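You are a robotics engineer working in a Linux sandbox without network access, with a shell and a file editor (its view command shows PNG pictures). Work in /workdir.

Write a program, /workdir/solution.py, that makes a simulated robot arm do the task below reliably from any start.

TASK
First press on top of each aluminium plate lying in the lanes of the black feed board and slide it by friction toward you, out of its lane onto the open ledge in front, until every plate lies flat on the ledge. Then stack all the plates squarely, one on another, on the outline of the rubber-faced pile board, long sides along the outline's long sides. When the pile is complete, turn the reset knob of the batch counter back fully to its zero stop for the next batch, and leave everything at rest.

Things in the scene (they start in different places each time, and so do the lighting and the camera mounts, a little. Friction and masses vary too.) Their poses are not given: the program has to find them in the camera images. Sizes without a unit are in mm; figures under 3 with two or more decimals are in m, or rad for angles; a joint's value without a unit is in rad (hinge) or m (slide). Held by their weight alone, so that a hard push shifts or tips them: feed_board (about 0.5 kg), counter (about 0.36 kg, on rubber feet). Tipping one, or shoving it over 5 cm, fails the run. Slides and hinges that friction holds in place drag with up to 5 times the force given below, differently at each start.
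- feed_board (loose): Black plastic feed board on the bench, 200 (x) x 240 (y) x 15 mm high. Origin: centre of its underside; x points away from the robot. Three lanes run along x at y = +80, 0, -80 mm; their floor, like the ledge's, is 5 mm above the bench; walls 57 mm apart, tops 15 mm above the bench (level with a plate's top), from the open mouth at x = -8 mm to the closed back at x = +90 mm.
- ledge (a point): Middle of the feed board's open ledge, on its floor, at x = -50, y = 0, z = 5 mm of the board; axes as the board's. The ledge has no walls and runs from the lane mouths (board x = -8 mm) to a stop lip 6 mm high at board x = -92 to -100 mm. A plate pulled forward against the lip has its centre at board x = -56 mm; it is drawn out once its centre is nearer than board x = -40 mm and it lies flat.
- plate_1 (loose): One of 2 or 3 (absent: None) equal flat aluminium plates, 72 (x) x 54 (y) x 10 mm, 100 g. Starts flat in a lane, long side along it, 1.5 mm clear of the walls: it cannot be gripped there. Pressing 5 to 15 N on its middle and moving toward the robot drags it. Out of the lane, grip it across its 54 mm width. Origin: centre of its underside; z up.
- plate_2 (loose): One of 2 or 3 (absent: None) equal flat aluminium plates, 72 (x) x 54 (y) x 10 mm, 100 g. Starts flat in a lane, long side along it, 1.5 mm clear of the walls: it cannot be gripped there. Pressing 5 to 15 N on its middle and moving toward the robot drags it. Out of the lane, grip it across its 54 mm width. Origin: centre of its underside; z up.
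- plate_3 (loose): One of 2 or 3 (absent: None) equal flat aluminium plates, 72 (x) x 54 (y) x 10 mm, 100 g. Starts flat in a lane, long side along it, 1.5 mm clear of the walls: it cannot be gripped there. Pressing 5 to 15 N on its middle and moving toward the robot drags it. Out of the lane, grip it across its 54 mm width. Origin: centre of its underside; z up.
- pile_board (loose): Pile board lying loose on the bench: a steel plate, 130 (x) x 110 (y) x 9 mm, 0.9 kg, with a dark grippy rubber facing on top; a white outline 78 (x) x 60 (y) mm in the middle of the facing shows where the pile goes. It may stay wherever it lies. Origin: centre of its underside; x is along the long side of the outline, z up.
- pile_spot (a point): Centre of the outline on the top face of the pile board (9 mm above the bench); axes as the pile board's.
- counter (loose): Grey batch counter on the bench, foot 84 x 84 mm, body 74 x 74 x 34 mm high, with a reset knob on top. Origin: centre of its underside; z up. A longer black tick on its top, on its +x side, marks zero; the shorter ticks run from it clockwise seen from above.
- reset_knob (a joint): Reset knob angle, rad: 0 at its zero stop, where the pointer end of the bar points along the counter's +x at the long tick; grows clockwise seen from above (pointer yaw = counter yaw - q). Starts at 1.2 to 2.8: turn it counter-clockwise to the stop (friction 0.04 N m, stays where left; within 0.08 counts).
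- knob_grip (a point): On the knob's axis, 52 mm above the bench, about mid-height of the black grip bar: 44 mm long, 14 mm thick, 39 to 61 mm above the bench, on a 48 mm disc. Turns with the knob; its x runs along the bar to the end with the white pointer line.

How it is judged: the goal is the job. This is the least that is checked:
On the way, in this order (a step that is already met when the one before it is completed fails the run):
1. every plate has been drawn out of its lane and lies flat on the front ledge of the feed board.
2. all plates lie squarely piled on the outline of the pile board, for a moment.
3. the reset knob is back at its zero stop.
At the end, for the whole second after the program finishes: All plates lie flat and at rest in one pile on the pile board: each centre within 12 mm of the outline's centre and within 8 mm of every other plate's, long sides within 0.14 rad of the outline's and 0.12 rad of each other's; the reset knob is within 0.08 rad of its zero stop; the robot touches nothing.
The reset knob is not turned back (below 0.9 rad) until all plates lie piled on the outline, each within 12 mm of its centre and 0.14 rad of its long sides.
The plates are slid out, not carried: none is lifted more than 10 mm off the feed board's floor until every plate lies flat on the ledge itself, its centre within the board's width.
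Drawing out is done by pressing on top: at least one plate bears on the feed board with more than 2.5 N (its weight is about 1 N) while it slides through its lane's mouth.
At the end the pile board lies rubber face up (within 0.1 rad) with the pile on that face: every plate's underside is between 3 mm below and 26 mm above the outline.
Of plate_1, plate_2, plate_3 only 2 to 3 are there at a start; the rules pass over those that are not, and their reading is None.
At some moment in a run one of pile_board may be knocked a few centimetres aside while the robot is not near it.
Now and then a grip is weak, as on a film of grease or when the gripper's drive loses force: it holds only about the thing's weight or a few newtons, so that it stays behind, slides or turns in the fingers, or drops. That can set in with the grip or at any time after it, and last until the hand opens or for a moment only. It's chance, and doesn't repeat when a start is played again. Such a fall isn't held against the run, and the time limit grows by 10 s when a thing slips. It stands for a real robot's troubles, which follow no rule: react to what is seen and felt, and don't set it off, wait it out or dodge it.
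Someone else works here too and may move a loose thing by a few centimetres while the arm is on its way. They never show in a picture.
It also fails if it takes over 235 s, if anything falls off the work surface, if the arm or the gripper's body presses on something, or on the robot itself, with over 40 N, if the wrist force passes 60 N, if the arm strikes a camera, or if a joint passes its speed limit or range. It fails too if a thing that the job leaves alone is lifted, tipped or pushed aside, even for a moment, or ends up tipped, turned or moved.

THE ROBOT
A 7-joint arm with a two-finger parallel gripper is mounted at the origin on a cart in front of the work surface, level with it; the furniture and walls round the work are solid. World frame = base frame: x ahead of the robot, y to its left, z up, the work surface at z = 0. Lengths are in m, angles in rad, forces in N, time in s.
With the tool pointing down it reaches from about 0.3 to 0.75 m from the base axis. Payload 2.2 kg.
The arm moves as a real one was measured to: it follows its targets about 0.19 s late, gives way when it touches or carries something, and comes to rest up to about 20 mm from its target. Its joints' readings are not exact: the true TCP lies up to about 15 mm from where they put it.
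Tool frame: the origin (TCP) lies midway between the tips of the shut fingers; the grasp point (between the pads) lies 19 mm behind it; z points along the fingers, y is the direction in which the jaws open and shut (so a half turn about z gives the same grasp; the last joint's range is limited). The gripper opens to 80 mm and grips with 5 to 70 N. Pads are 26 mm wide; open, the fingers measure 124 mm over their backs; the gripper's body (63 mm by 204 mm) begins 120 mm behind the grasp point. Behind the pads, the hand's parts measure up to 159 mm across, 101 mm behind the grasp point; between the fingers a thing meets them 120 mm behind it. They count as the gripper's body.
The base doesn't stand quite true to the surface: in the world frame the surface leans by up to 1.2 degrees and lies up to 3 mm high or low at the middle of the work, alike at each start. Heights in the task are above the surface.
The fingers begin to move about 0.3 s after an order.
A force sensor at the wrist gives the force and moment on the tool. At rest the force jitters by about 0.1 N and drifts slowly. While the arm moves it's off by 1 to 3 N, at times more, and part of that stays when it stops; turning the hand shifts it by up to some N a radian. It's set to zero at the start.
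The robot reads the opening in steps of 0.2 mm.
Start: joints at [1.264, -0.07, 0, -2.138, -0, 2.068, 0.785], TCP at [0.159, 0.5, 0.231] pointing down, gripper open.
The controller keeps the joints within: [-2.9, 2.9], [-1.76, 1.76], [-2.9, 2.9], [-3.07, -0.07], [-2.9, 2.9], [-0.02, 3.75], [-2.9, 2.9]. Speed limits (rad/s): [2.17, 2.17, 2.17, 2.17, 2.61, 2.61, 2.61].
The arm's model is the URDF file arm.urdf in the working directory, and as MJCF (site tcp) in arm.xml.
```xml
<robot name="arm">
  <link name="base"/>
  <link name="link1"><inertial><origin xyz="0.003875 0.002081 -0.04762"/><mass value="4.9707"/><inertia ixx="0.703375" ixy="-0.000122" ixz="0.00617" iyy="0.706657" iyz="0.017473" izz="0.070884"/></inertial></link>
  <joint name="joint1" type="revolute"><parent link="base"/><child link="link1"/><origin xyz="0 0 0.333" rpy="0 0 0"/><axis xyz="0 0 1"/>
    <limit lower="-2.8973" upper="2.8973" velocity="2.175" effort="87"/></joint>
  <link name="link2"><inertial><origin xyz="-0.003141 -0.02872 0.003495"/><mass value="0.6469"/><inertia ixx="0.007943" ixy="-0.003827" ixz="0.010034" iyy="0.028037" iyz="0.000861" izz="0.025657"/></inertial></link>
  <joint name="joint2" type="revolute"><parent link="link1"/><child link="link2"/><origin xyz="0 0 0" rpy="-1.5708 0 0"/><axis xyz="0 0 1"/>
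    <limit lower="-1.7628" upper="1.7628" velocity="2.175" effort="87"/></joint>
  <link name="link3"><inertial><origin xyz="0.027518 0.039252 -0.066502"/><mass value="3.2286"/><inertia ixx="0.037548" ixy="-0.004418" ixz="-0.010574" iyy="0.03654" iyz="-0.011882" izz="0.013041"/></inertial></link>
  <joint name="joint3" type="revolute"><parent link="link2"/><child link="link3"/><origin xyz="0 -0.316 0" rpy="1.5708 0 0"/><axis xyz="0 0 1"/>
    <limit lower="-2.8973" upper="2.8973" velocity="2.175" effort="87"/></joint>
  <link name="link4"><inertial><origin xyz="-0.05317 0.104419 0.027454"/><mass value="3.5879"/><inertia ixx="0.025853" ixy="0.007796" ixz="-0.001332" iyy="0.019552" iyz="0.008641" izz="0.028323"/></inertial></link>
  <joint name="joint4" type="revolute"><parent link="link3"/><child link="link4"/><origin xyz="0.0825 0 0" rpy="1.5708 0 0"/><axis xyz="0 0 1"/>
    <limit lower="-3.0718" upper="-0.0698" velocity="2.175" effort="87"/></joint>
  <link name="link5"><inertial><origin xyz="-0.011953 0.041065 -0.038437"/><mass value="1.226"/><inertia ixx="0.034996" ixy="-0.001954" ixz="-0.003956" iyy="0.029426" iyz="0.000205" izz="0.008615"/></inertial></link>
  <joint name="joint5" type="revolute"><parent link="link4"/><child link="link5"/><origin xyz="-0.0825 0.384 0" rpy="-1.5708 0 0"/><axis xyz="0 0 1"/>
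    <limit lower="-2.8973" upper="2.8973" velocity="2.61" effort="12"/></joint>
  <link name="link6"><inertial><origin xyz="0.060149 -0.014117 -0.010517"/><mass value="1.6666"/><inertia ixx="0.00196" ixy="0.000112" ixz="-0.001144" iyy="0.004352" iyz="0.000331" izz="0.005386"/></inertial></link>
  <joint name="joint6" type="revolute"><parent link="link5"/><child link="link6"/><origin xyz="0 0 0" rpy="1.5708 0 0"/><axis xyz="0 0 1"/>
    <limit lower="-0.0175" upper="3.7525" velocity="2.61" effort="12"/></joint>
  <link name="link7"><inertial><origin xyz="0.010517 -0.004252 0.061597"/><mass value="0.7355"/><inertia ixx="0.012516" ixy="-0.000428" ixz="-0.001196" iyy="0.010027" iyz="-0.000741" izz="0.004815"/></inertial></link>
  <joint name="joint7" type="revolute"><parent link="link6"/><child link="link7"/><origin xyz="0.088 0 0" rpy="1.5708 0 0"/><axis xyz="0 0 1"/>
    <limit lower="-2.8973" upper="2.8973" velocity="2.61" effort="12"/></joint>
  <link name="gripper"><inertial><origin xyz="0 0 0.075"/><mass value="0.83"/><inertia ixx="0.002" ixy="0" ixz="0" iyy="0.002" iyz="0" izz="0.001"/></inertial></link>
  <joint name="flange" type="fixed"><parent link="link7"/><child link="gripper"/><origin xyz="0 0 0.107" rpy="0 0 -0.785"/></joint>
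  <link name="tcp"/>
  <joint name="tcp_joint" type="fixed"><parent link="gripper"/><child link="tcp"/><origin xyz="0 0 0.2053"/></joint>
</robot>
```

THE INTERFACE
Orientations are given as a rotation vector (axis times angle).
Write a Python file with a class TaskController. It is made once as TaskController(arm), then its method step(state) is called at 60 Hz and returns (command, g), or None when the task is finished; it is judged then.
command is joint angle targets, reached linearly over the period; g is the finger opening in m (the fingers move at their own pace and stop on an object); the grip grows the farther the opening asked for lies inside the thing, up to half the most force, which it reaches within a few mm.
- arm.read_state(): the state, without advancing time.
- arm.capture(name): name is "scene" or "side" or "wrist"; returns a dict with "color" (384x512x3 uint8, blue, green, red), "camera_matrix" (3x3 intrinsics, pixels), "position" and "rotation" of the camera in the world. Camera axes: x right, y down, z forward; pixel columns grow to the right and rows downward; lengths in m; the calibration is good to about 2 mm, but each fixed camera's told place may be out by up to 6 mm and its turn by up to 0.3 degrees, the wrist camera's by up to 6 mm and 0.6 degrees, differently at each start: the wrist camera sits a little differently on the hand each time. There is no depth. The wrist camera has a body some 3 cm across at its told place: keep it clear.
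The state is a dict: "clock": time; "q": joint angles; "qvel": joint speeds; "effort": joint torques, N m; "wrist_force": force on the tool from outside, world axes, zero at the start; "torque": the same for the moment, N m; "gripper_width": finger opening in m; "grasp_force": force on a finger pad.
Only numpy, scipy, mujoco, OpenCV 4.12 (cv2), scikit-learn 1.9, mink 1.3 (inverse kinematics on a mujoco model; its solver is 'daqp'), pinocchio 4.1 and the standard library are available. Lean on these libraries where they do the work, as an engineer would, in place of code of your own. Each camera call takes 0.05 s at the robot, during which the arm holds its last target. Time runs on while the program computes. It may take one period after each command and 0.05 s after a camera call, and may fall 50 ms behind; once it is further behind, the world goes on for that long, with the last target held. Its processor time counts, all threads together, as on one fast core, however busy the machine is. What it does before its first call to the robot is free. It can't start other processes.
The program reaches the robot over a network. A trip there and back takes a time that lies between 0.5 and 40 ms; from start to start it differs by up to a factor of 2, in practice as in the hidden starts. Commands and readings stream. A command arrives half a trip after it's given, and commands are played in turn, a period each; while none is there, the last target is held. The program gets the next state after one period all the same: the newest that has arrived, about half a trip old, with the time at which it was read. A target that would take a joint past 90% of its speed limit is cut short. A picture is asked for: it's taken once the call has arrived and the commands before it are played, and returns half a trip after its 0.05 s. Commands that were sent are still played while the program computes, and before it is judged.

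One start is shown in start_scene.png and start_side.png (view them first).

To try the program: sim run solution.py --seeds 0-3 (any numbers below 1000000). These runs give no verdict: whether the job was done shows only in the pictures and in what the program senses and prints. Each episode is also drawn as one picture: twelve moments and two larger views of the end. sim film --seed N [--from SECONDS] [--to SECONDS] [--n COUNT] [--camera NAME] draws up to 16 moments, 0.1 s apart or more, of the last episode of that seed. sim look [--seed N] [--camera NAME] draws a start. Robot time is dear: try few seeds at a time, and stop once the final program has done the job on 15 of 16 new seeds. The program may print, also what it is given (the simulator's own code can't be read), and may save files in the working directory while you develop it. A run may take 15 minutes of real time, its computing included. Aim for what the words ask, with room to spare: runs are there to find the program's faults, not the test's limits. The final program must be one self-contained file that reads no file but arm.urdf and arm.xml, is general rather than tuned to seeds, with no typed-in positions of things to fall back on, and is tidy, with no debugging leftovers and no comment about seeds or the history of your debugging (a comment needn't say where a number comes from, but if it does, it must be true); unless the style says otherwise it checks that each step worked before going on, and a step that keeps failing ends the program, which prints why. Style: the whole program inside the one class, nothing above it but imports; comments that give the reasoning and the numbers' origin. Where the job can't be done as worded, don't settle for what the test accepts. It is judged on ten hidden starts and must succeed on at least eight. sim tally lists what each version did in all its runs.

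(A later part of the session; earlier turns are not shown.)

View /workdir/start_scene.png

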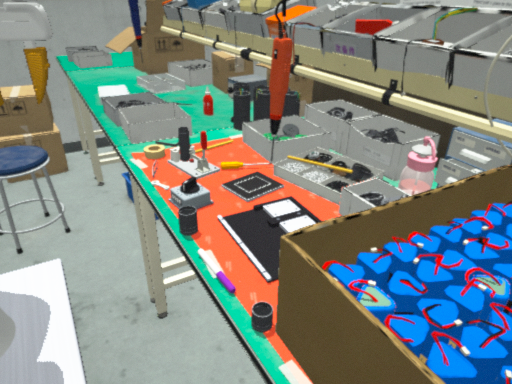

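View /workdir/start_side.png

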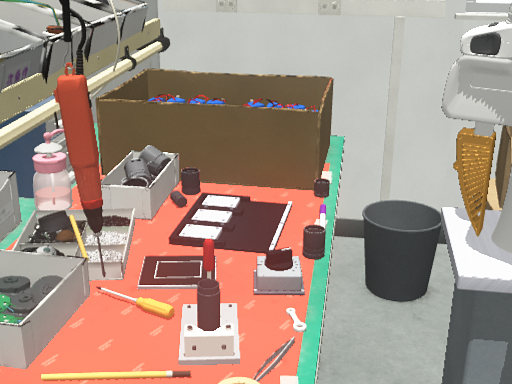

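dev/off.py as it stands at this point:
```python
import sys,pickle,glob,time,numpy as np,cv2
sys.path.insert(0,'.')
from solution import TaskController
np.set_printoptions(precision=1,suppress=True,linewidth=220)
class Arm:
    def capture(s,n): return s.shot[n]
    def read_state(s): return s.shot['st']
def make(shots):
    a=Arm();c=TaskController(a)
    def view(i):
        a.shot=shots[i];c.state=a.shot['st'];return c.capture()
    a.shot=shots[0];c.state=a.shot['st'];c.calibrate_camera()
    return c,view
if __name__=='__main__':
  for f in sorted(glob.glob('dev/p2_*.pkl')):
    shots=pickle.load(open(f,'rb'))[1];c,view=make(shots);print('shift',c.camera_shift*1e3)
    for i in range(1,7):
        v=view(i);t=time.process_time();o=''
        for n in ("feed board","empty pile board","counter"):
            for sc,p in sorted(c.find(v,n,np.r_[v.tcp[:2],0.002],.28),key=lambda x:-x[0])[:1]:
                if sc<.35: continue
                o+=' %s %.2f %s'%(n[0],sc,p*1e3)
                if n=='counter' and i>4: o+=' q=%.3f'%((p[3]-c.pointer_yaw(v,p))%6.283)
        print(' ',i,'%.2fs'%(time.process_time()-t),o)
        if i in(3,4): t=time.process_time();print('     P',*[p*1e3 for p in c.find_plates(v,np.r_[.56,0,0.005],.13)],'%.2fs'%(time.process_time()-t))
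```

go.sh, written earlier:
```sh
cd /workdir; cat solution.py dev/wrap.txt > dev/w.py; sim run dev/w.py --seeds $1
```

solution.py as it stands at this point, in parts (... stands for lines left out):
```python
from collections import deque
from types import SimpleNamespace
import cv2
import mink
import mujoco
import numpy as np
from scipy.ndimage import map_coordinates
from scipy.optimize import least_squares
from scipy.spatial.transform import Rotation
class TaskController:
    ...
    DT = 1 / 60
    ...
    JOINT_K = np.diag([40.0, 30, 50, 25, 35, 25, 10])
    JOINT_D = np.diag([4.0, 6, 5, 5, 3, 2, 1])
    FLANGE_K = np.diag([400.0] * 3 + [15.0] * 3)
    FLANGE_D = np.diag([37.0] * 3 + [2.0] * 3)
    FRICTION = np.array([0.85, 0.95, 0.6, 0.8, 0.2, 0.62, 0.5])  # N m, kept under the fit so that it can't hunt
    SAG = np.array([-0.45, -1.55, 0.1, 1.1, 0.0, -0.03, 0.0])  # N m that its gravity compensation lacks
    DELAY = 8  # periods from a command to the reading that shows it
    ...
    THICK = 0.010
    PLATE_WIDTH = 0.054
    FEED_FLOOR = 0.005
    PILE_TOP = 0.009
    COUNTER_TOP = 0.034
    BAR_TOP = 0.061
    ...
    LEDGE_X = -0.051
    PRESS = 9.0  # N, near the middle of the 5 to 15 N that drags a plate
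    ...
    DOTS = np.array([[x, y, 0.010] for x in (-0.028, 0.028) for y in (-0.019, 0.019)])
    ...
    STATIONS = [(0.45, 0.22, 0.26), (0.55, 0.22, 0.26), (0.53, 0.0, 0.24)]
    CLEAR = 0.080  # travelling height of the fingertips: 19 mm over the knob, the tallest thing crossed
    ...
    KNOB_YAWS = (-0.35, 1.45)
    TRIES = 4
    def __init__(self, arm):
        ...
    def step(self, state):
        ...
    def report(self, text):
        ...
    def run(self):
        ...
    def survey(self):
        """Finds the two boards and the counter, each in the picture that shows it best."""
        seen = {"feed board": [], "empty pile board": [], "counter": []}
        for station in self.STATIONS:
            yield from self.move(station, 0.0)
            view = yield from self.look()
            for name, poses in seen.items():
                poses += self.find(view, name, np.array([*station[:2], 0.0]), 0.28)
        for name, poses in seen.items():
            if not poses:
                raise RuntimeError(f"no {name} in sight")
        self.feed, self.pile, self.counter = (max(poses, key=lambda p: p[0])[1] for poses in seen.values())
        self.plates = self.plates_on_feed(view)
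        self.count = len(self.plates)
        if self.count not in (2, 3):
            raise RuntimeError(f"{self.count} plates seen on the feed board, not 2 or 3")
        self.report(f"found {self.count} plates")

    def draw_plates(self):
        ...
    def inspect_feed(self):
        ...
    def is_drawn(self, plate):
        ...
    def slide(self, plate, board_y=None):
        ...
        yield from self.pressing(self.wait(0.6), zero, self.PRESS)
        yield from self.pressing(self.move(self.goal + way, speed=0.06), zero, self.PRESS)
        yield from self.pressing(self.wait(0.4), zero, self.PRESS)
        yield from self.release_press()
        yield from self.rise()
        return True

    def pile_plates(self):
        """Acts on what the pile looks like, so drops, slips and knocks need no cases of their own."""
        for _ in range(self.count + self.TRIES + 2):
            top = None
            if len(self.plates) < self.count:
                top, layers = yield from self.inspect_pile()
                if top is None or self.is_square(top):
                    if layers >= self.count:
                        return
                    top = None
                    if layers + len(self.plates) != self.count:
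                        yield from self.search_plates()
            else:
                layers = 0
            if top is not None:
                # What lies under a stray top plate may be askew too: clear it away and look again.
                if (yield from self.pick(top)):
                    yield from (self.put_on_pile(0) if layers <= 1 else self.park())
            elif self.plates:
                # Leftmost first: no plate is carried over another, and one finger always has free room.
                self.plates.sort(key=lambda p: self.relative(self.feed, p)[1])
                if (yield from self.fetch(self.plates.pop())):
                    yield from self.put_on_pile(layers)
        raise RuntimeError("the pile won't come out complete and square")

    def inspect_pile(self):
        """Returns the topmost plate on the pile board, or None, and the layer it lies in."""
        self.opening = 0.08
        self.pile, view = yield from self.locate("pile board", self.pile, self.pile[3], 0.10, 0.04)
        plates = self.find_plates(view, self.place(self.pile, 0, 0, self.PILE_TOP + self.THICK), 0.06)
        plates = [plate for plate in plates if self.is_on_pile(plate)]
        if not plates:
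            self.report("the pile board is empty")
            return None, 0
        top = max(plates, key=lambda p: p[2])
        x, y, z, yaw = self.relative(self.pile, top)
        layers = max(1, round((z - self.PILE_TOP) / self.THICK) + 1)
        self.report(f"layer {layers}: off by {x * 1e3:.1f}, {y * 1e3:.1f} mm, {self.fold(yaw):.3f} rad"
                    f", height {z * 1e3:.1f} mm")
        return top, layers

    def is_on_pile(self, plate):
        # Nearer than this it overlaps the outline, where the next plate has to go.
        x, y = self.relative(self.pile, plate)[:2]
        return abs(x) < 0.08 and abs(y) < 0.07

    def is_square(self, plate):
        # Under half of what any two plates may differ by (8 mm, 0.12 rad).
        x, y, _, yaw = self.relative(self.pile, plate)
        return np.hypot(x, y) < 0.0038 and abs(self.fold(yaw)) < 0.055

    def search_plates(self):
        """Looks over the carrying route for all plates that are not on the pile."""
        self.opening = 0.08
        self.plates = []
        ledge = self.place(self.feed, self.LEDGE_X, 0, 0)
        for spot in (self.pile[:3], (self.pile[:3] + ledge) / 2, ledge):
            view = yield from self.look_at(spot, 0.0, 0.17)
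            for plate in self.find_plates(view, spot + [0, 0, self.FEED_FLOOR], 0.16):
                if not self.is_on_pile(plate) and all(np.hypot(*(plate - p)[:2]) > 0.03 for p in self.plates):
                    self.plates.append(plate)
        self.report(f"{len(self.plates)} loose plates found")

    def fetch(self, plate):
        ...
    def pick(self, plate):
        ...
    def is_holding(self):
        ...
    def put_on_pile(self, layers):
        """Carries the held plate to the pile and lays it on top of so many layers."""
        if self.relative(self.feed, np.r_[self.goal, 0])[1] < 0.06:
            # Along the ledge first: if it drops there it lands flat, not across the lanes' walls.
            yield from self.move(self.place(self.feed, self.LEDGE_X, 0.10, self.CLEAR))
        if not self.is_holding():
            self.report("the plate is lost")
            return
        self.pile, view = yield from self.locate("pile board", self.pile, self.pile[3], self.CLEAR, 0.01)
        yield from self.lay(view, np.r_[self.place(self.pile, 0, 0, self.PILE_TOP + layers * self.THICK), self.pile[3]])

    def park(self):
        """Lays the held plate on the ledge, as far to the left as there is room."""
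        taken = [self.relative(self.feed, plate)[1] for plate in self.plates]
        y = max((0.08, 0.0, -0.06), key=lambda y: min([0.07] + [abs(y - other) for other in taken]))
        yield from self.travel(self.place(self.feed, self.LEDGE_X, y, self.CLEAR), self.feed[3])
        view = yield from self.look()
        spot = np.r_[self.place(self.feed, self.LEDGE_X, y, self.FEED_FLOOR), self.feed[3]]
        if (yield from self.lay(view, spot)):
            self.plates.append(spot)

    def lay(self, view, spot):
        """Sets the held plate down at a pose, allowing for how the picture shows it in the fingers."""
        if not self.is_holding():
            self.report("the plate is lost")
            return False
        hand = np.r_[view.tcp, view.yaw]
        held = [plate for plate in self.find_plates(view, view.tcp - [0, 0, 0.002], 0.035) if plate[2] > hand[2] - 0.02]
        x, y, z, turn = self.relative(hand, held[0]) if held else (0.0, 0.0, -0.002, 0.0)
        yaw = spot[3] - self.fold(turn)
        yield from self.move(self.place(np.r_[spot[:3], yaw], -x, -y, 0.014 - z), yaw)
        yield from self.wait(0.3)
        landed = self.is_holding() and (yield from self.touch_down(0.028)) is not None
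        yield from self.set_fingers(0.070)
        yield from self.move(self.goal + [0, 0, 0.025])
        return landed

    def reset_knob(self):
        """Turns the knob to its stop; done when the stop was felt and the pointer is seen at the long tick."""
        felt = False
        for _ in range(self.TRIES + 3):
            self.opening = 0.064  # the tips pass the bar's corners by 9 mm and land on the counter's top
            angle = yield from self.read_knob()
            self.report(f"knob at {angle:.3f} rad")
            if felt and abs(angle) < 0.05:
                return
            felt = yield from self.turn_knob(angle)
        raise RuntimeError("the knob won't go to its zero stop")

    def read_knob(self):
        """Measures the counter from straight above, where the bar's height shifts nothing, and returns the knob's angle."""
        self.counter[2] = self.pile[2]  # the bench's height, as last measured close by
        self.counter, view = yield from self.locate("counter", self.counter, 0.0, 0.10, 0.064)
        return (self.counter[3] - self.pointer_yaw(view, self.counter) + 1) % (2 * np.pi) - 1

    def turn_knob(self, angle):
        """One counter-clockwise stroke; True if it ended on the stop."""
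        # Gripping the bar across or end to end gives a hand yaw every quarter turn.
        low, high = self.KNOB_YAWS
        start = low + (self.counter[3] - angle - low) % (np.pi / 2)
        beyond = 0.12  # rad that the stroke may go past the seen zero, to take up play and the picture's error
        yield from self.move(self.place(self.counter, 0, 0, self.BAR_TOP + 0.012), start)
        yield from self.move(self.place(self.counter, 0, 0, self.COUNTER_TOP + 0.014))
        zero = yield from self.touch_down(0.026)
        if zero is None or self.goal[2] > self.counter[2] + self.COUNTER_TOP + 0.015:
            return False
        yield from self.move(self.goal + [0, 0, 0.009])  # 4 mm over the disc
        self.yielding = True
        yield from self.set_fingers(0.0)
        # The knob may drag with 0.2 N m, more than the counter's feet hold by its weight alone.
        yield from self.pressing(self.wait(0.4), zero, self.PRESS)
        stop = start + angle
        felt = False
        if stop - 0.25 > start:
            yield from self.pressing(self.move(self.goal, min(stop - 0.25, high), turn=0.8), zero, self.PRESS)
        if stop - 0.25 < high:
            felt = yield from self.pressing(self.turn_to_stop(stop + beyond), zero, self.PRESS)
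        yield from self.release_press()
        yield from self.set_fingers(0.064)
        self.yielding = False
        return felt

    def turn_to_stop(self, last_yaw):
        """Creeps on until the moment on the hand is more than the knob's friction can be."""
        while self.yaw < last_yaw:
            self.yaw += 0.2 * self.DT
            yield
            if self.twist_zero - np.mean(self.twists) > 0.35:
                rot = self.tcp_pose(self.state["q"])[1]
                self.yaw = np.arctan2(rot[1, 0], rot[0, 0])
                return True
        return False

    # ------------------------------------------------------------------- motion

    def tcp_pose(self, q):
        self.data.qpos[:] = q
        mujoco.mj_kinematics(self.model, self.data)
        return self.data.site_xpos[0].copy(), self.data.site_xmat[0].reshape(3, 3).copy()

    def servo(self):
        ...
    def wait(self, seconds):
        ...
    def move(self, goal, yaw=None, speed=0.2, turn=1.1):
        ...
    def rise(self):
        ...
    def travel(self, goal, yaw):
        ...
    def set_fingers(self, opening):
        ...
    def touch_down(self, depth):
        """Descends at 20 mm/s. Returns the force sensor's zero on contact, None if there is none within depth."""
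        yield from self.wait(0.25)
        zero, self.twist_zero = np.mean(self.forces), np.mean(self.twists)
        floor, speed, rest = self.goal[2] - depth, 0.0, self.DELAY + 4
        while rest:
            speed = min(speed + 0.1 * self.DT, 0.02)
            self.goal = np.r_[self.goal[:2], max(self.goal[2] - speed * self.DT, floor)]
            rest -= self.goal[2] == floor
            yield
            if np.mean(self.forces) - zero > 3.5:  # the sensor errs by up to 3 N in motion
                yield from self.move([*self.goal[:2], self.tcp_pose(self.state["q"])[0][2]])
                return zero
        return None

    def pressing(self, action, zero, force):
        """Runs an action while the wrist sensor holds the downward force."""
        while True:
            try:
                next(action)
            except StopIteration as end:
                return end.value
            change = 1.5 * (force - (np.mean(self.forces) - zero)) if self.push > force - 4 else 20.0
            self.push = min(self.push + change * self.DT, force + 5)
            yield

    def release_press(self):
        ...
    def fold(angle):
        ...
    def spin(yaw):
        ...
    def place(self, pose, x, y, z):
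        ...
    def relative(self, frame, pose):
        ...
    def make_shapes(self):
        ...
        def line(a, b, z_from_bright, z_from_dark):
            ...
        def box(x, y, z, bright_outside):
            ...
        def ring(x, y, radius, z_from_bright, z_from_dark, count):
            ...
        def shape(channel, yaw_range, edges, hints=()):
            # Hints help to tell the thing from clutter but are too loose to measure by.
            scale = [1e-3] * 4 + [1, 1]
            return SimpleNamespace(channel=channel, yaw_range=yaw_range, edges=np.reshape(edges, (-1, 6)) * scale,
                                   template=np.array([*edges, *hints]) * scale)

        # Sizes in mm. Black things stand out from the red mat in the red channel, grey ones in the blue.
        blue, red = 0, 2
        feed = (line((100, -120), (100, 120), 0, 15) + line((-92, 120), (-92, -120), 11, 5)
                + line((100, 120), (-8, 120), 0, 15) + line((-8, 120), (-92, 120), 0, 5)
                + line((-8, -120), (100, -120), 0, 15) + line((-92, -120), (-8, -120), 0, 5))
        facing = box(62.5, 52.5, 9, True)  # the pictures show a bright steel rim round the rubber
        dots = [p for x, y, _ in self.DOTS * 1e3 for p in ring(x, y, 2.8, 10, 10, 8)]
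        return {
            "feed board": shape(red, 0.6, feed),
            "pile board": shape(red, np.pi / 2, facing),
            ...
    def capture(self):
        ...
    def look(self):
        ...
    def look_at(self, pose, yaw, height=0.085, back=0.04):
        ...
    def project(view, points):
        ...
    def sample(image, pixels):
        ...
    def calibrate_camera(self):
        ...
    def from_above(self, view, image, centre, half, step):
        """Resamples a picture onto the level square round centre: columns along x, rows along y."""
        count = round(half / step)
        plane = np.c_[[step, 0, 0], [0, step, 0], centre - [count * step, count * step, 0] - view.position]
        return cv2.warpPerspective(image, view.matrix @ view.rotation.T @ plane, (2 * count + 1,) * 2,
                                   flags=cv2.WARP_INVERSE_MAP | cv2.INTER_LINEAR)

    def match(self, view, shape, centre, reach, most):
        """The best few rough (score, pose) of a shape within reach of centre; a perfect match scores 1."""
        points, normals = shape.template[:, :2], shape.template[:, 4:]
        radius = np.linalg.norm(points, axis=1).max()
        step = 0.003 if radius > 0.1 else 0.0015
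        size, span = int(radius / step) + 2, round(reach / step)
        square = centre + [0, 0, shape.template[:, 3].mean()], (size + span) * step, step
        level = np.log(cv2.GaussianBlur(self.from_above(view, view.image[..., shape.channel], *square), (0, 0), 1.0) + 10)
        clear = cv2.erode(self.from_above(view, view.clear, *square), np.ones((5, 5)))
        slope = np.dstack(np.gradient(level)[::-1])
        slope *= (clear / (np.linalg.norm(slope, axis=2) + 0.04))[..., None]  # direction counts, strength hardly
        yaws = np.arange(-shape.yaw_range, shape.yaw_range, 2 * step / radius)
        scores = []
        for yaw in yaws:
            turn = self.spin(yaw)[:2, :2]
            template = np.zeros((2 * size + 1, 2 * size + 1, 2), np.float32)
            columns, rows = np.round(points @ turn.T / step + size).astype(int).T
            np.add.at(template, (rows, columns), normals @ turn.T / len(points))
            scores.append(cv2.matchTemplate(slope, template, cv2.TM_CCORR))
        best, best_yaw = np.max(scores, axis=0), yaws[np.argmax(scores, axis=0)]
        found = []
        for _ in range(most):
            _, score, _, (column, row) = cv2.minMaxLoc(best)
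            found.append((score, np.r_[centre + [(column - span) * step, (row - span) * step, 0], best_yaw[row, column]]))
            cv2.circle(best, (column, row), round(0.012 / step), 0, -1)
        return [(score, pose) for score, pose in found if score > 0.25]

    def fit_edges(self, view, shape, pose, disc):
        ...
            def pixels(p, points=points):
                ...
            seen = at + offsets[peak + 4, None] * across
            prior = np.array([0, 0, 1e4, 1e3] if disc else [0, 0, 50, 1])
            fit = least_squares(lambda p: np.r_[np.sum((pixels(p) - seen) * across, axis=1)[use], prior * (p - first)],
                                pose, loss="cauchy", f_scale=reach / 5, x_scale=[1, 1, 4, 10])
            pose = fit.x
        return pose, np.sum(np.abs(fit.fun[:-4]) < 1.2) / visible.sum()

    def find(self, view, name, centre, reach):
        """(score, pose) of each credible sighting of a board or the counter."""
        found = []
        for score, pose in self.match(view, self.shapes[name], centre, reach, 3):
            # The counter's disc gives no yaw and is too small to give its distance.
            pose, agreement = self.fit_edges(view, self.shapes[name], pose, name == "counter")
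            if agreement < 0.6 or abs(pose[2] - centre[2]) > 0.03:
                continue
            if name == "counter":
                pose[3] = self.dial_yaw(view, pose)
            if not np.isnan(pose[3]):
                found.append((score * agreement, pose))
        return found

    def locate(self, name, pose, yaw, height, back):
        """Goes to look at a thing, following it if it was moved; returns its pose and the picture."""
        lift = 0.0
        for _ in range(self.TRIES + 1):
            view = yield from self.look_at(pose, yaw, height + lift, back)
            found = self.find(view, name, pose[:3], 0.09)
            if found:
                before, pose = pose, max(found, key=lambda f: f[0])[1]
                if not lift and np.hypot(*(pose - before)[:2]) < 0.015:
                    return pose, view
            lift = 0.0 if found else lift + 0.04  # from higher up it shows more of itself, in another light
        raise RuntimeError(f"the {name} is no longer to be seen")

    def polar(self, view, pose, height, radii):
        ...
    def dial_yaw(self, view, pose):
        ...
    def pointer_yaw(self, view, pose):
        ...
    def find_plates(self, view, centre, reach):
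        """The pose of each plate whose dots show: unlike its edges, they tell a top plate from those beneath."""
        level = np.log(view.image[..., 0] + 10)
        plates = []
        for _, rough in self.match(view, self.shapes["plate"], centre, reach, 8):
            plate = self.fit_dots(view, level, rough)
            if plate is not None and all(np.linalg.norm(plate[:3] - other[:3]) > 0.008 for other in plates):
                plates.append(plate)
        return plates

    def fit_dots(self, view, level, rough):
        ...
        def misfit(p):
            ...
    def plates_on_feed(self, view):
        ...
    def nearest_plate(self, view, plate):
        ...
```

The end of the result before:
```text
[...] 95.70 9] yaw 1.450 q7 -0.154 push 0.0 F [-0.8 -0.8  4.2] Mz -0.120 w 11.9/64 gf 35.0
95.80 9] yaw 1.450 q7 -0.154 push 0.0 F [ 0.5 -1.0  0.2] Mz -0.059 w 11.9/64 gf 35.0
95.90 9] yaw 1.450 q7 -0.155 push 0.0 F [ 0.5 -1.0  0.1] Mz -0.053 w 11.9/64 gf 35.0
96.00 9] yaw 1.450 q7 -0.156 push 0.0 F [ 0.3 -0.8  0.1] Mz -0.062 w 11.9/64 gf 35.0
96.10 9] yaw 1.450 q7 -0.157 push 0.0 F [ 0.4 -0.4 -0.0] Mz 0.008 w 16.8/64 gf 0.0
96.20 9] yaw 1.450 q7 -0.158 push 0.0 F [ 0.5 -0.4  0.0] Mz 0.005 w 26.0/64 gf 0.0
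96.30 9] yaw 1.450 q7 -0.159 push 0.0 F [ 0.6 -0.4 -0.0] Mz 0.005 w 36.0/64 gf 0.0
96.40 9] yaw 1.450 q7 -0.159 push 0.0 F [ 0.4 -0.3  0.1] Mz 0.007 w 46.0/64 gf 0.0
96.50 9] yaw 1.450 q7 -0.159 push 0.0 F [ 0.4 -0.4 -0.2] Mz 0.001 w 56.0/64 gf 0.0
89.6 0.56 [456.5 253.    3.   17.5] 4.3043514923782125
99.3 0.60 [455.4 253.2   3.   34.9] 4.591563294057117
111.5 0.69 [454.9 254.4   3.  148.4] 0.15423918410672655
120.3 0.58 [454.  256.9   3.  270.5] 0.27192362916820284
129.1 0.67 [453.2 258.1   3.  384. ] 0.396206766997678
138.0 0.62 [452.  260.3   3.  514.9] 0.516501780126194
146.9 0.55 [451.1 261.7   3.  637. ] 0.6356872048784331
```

```bash
cd /workdir; cat > dev/q3.py <<'E'
from off import *
np.set_printoptions(precision=1)
log,shots=pickle.load(open(sys.argv[1],'rb'));c,view=make(shots);print(c.camera_shift*1e3)
for i in range(3,len(shots)):
    v=view(i)
    if v.tcp[1]<.15: continue
    for s,p in sorted(c.find(v,'pile board',np.r_[v.tcp[0]+.02,v.tcp[1],0.003],.04),key=lambda x:-x[0])[:1]:
        print('%.1f %.2f'%(shots[i]['st']['clock'],s),'tcp',v.tcp*1e3,'pile',p*1e3,'top',*[c.relative(p,q)*1e3 for q in c.find_plates(v,p[:3]+[0,0,.019],.05)],'held',*[c.relative(np.r_[v.tcp,v.yaw],q)*1e3 for q in c.find_plates(v,v.tcp,.035)])
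E
python dev/q3.py dev/r_20482966.pkl
```

```text
[ 0.1 -1.3 -2. ]
42.7 0.37 tcp [636.8 226.8  83.2] pile [645.4 226.6   2.9 242.5] top held [-1.3  0.1 -3.5  4.7]
48.9 0.83 tcp [606.6 216.7 104.9] pile [645.5 227.5   3.8 242.3] top [ 1.6  0.2  7.4 -0.5] held
57.6 0.38 tcp [635.5 224.9  83.5] pile [645.2 226.7   3.1 242.1] top held [-1.7  0.1 -2.5  3.8]
63.7 0.84 tcp [606.1 216.9 105. ] pile [645.3 227.5   2.8 241.3] top [ 1.9 -0.  18.3 -1.8] held
81.5 0.38 tcp [635.4 224.9  82.4] pile [645.6 226.7   3.  242.6] top held [-1.3  0.1 -2.9  2.6]
87.5 0.83 tcp [606.6 216.5 104.1] pile [645.4 227.5   3.4 242.7] top [ 1.9  0.2 27.  -1.5] held
89.6 0.29 tcp [394.3 244.9 106. ] pile [  444.2   274.5    10.4 -1553.2] top held
99.3 0.31 tcp [391.9 252.8 103.6] pile [  443.5   274.9     7.6 -1549.4] top held
```

```bash
cd /workdir; cat > dev/ed.py <<'E'
s=open('/workdir/solution.py').read()
def rep(a,b):
    global s
    assert s.count(a)>=1,a
    s=s.replace(a,b)
def between(a,b,new):
    global s
    i=s.index(a);j=s.index(b,i);s=s[:i]+new+s[j:]
def save(): open('/workdir/solution.py','w').write(s)
E
cd dev; python - <<'E'
from ed import *
between("    def pile_plates(self):","    def inspect_pile",'''    def pile_plates(self):
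        """Acts on what the pile looks like, so drops, slips and knocks need no cases of their own."""
        top, layers = None, 0
        for _ in range(self.count + self.TRIES + 2):
            if len(self.plates) < self.count:
                top, layers = yield from self.inspect_pile()
            if top is not None and not self.is_square(top):
                if (yield from self.pick(top)):
                    # Plates under it may be askew too: then it is put aside, to see them.
                    yield from (self.put_on_pile(0) if len(self.plates) == self.count - 1 else self.park())
                continue
            if layers >= self.count:
                return
            if layers + len(self.plates) != self.count:
                yield from self.search_plates()
            if self.plates:
                # Leftmost first: no plate is carried over another, and one finger always has free room.
                self.plates.sort(key=lambda plate: self.relative(self.feed, plate)[1])
                if (yield from self.fetch(self.plates.pop())):
                    yield from self.put_on_pile(layers)
        raise RuntimeError("the pile won't come out complete and square")

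''')
rep('''        """Returns the topmost plate on the pile board, or None, and the layer it lies in."""''','''        """Returns the topmost plate that overlaps the outline, or None, and the layer it lies in."""''')
rep('''        plates = [plate for plate in plates if self.is_on_pile(plate)]
''','''        plates = [plate for plate in plates if np.all(np.abs(self.relative(self.pile, plate)[:2]) < [0.075, 0.06])]
''')
between("    def is_on_pile","    def is_square","")
rep("if not self.is_on_pile(plate) and all(np.hypot(*(plate - p)[:2]) > 0.03 for p in self.plates):","if all(np.hypot(*(plate - other)[:2]) > 0.025 for other in [self.pile, *self.plates]):")
between("        self.pile, view = yield from self.locate(\"pile board\", self.pile, self.pile[3], self.CLEAR","    def reset_knob",'''        self.pile, view = yield from self.locate("pile board", self.pile, self.pile[3], self.CLEAR, 0.01)
        height = self.PILE_TOP + layers * self.THICK
        yield from self.hover(view, np.r_[self.place(self.pile, 0, 0, height), self.pile[3]])
        # The way down drifts by a mm or two, which a second picture takes out.
        view = yield from self.look()
        for _, self.pile in self.find(view, "pile board", self.pile, 0.006)[:1]:
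            yield from self.hover(view, np.r_[self.place(self.pile, 0, 0, height), self.pile[3]])
        yield from self.set_down()

    def park(self):
        """Lays the held plate on the ledge, as far to the left as there is room."""
        taken = [self.relative(self.feed, plate)[1] for plate in self.plates]
        y = max((0.08, 0.0, -0.06), key=lambda y: min([0.07] + [abs(y - other) for other in taken]))
        spot = np.r_[self.place(self.feed, self.LEDGE_X, y, self.FEED_FLOOR), self.feed[3]]
        view = yield from self.look_at(spot, spot[3], self.CLEAR, 0.0)
        yield from self.hover(view, spot)
        if (yield from self.set_down()):
            self.plates.append(spot)

    def hover(self, view, spot):
        """Brings the held plate 14 mm over a pose, allowing for how the picture shows it in the fingers."""
        if not self.is_holding():
            return
        hand = np.r_[view.tcp, view.yaw]
        held = [plate for plate in self.find_plates(view, view.tcp, 0.035) if plate[2] > hand[2] - 0.015]
        x, y, z, turn = self.relative(hand, max(held, key=lambda p: p[2])) if held else (0.0, 0.0, -0.002, 0.0)
        yaw = spot[3] - self.fold(turn)
        yield from self.move(self.place(np.r_[spot[:3], yaw], -x, -y, 0.014 - z), yaw)

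    def set_down(self):
        """Lowers the held plate until it is felt to land, and lets go; False if it was lost."""
        landed = self.is_holding() and (yield from self.touch_down(0.028)) is not None
        if not landed:
            self.report("the plate is lost")
        yield from self.set_fingers(0.070)
        return landed

''')
between("    def reset_knob","    def read_knob",'''    def reset_knob(self):
        """Turns the knob, a stroke at a time, until the pointer is seen at the long tick."""
        for _ in range(self.TRIES + 3):
            self.opening = 0.064  # the tips pass the bar's corners by 9 mm and land on the counter's top
            angle = yield from self.read_knob()
            self.report(f"knob at {angle:.3f} rad")
            if angle < 0.035:  # the picture is good to about 0.015 rad
                return
            yield from self.turn_knob(angle)
        raise RuntimeError("the knob won't go to its zero stop")

''')
between("    def turn_knob","    # ------------------------------------------------------------------- motion",'''    def turn_knob(self, angle):
        """One counter-clockwise stroke, to the stop or to the end of the hand's range."""
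        # Gripping the bar across or end to end gives a hand yaw every quarter turn.
        low, high = self.KNOB_YAWS
        start = low + (self.counter[3] - angle - low) % (np.pi / 2)
        stop = start + angle
        yield from self.move(self.place(self.counter, 0, 0, self.BAR_TOP + 0.012), start)
        yield from self.move(self.place(self.counter, 0, 0, self.COUNTER_TOP + 0.014))
        zero = yield from self.touch_down(0.026)
        if zero is None or self.goal[2] > self.counter[2] + self.COUNTER_TOP + 0.012:
            return
        twist_zero = np.mean(self.twists)
        yield from self.move(self.goal + [0, 0, 0.011])  # 6 mm over the disc
        yield from self.wait(0.3)
        self.yielding = True  # the knob's axis now guides the hand
        yield from self.set_fingers(0.0)
        # The knob may drag with 0.2 N m, but the counter was measured to spin on
        # its feet at 0.022 N m per newton of load: it has to be held down.
        hold = 22.0
        yield from self.pressing(self.wait(1.1), zero, hold)
        if stop - 0.15 > start:
            yield from self.pressing(self.move(self.goal, min(stop - 0.15, high), turn=0.8), zero, hold)
        # It may go 0.2 rad past the seen zero, for play in the grip and creep of the feet.
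        yield from self.pressing(self.turn_to_stop(min(stop + 0.2, high), twist_zero), zero, hold)
        yield from self.release_press()
        yield from self.set_fingers(0.064)
        self.yielding = False

    def turn_to_stop(self, last_yaw, twist_zero):
        """Creeps on until the moment on the hand is more than the knob's friction can be."""
        while self.yaw < last_yaw and twist_zero - np.mean(self.twists) < 0.3:
            self.yaw += 0.15 * self.DT
            yield
        yield from self.wait(0.15)

''')
rep("zero, self.twist_zero = np.mean(self.forces), np.mean(self.twists)","zero = np.mean(self.forces)")
rep("twist_zero = np.mean(self.twists)\n        yield from self.move(self.goal + [0, 0, 0.011])  # 6 mm over the disc\n        yield from self.wait(0.3)\n","yield from self.move(self.goal + [0, 0, 0.011])  # 6 mm over the disc\n        yield from self.wait(0.3)\n        twist_zero = np.mean(self.twists)\n")
rep("if self.push > force - 4 else 20.0","if self.push > force - 3 else 25.0")
# yaw-limited local search
rep("""    def match(self, view, shape, centre, reach, most):
        \"\"\"The best few rough (score, pose) of a shape within reach of centre; a perfect match scores 1.\"\"\"
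""","""    def match(self, view, shape, near, reach, most):
        \"\"\"The best few rough (score, pose) of a shape within reach of a pose; a perfect match scores 1.\"\"\"
        centre = near[:3]
""")
rep("yaws = np.arange(-shape.yaw_range","yaws = near[3] + np.arange(-shape.yaw_range")
rep('"pile board": shape(red, np.pi / 2, facing)','"pile board": shape(red, 0.7, facing)')
rep('''    def find(self, view, name, centre, reach):
        """(score, pose) of each credible sighting of a board or the counter."""''','''    def find(self, view, name, near, reach):
        """(score, pose) of each credible sighting of a board or the counter, the best first."""''')
rep("self.shapes[name], centre, reach, 3)","self.shapes[name], near, reach, 3)")
rep("abs(pose[2] - centre[2]) > 0.03","abs(pose[2] - near[2]) > 0.02")
rep("""                found.append((score * agreement, pose))
        return found""","""                found.append((score * agreement, pose))
        return sorted(found, key=lambda sighting: -sighting[0])""")
rep("self.find(view, name, pose[:3], 0.09)","self.find(view, name, pose, 0.09)")
rep("max(found, key=lambda f: f[0])[1]","found[0][1]")
rep("np.array([*station[:2], 0.0]), 0.28)","np.r_[station[:2], 0.0, 0.0], 0.28)")
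rep('self.shapes["plate"], centre, reach, 8)','self.shapes["plate"], np.r_[centre, 0.0], reach, 8)')
save()
E
cd ..; sh dev/go.sh 0-3
```

```text
seed 0: ran (100.97 s, 8.07 s of it while the program computed)
  peaks (forces smoothed over 0.04 s; joint_speed as a share of its limit): {'wrist_N': 22.91, 'joint_speed': 0.8}; upsets: ['pile_board knocked at 43.1 s']
  printed:
      9.2 s  found 2 plates
     12.8 s     plate [49.  76.   4.5  4.1]
     15.1 s     touch True after 10.2 of 22.0
     20.3 s     plate [44.  -5.1  5.8 -9.7]
     22.5 s     touch True after 10.2 of 22.0
     28.1 s  2 of 2 plates on the ledge
     29.9 s     plate [-51.2  79.4   3.2  -0.8]
     32.4 s     touch False after 16.0 of 16.0
     39.1 s     touch True after 15.4 of 28.0
     41.8 s  layer 1: off by 0.5, 0.3 mm, -0.001 rad, height 8.5 mm
     43.9 s     plate [-49.4 -14.    4.6  16.4]
     46.4 s     touch False after 16.0 of 16.0
     59.6 s     touch True after 14.3 of 28.0
     62.2 s  layer 2: off by 1.4, 0.5 mm, -0.005 rad, height 17.9 mm
     64.1 s  knob at 2.785 rad
     67.1 s     touch True after 12.8 of 26.0
     75.4 s  knob at 1.645 rad
     78.3 s     touch True after 13.2 of 26.0
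     87.0 s  knob at 0.072 rad
     90.0 s     touch True after 13.2 of 26.0
     97.0 s  knob at -0.012 rad
     98.7 s  layer 2: off by 1.3, 0.4 mm, -0.003 rad, height 17.9 mm
     98.7 s  done
    dev/r_20789400.pkl
seed 1: ran (96.7 s, 7.97 s of it while the program computed)
  peaks (forces smoothed over 0.04 s; joint_speed as a share of its limit): {'wrist_N': 22.94, 'joint_speed': 0.81}; upsets: ['pile_board knocked at 33.3 s']
  printed:
      9.1 s  found 2 plates
     12.9 s     plate [45.  79.   5.1 -2. ]
     15.2 s     touch True after 10.8 of 22.0
     20.5 s     plate [ 39.9 -83.5   8.   -2. ]
     22.8 s     touch True after 10.5 of 22.0
     28.3 s  2 of 2 plates on the ledge
     30.1 s     plate [-49.3  82.    4.  -12.5]
     32.6 s     touch False after 16.0 of 16.0
     41.9 s     touch True after 13.0 of 28.0
     44.6 s  layer 1: off by 1.1, -0.3 mm, -0.004 rad, height 7.0 mm
     48.9 s     plate [-55.9 -84.3   6.6 -15.6]
     51.2 s     touch True after 10.7 of 22.0
     55.8 s     plate [-54.1 -38.9   6.4 -15.6]
     58.3 s     touch False after 16.0 of 16.0
     66.0 s     touch True after 13.9 of 28.0
     68.6 s  layer 2: off by 2.1, 0.7 mm, -0.005 rad, height 17.3 mm
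     70.5 s  knob at 1.652 rad
     73.6 s     touch True after 16.8 of 26.0
     81.6 s  knob at 0.278 rad
     84.7 s     touch True after 17.0 of 26.0
     92.7 s  knob at -0.002 rad
     94.4 s  layer 2: off by 2.0, 0.7 mm, -0.004 rad, height 17.1 mm
     94.4 s  done
    dev/r_20784020.pkl
seed 2: ran (117.99 s, 8.53 s of it while the program computed)
  peaks (forces smoothed over 0.04 s; joint_speed as a share of its limit): {'wrist_N': 24.32, 'joint_speed': 0.81}; upsets: ['pile_board was moved 19 mm at 13.6 s', 'pile_board knocked at 39.5 s']
  printed:
      9.2 s  found 3 plates
     12.7 s     plate [46.8 80.9  3.4 -9.2]
     15.0 s     touch True after 11.5 of 22.0
     20.2 s     plate [41.8 -0.3  4.7 -7.4]
     22.5 s     touch True after 11.5 of 22.0
     27.7 s     plate [ 41.5 -81.7   6.2   1.8]
     30.0 s     touch True after 11.4 of 22.0
     35.5 s  3 of 3 plates on the ledge
     37.3 s     plate [-51.4  82.4   2.2 -14.6]
     39.8 s     touch False after 16.0 of 16.0
     47.7 s     touch True after 14.2 of 28.0
     50.4 s  layer 1: off by 0.9, -0.2 mm, -0.003 rad, height 8.2 mm
     52.6 s     plate [-52.2   0.9   3.5 -16.1]
     55.1 s     touch False after 16.0 of 16.0
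     62.6 s     touch True after 14.6 of 28.0
     65.2 s  layer 2: off by 1.5, -0.2 mm, -0.002 rad, height 18.7 mm
     69.7 s     plate [-54.6 -81.2   4.7 -16.8]
     72.0 s     touch True after 11.5 of 22.0
     76.5 s     plate [-53.8 -39.    4.8 -13.9]
     79.0 s     touch False after 16.0 of 16.0
     86.6 s     touch True after 14.9 of 28.0
     89.2 s  layer 3: off by 1.6, -0.6 mm, 0.001 rad, height 28.3 mm
     91.2 s  knob at 1.951 rad
     94.3 s     touch True after 17.3 of 26.0
    102.5 s  knob at 0.403 rad
    105.7 s     touch True after 17.4 of 26.0
    113.8 s  knob at 0.004 rad
    115.7 s  layer 3: off by 1.6, -0.5 mm, -0.002 rad, height 28.3 mm
    115.7 s  done
    dev/r_20789423.pkl
seed 3: ran (102.91 s, 7.88 s of it while the program computed)
  peaks (forces smoothed over 0.04 s; joint_speed as a share of its limit): {'wrist_N': 22.09, 'joint_speed': 0.81}; upsets: ['pile_board was moved 25 mm at 5.0 s', 'pile_board knocked at 32.6 s']
  printed:
      9.2 s  found 2 plates
     12.8 s     plate [45.9 -3.1  6.6  0.7]
     15.1 s     touch True after 10.4 of 22.0
     20.3 s     plate [ 40.3 -84.5   7.4   9.1]
     22.5 s     touch True after 9.6 of 22.0
     28.0 s  2 of 2 plates on the ledge
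     29.8 s     plate [-52.3   0.2   5.5 -15.9]
     32.3 s     touch False after 16.0 of 16.0
     34.0 s  the plate did not come along
     36.0 s     plate [-52.1   6.9   5.8 -11.1]
     38.4 s     touch False after 16.0 of 16.0
     47.3 s     touch True after 14.2 of 28.0
     50.0 s  layer 1: off by 1.1, 0.1 mm, 0.001 rad, height 7.6 mm
     54.5 s     plate [-55.4 -84.3   6.5 -11.7]
     56.8 s     touch True after 11.0 of 22.0
     61.4 s     plate [-53.4 -39.6   5.6 -18.3]
     63.8 s     touch False after 16.0 of 16.0
     71.9 s     touch True after 19.3 of 28.0
     74.6 s  layer 2: off by 1.0, 0.0 mm, -0.001 rad, height 18.4 mm
     76.3 s  knob at 1.946 rad
     79.3 s     touch True after 15.0 of 26.0
     87.7 s  knob at 0.265 rad
     90.8 s     touch True after 15.0 of 26.0
     99.0 s  knob at -0.016 rad
    100.6 s  layer 2: off by 0.8, -0.0 mm, -0.001 rad, height 17.9 mm
    100.6 s  done
    dev/r_20783227.pkl
seed 0 drawn, picture: /workdir/pics/film_22_0.png
seed 1 drawn, picture: /workdir/pics/film_22_1.png
seed 2 drawn, picture: /workdir/pics/film_22_2.png
seed 3 drawn, picture: /workdir/pics/film_22_3.png
4 run
```

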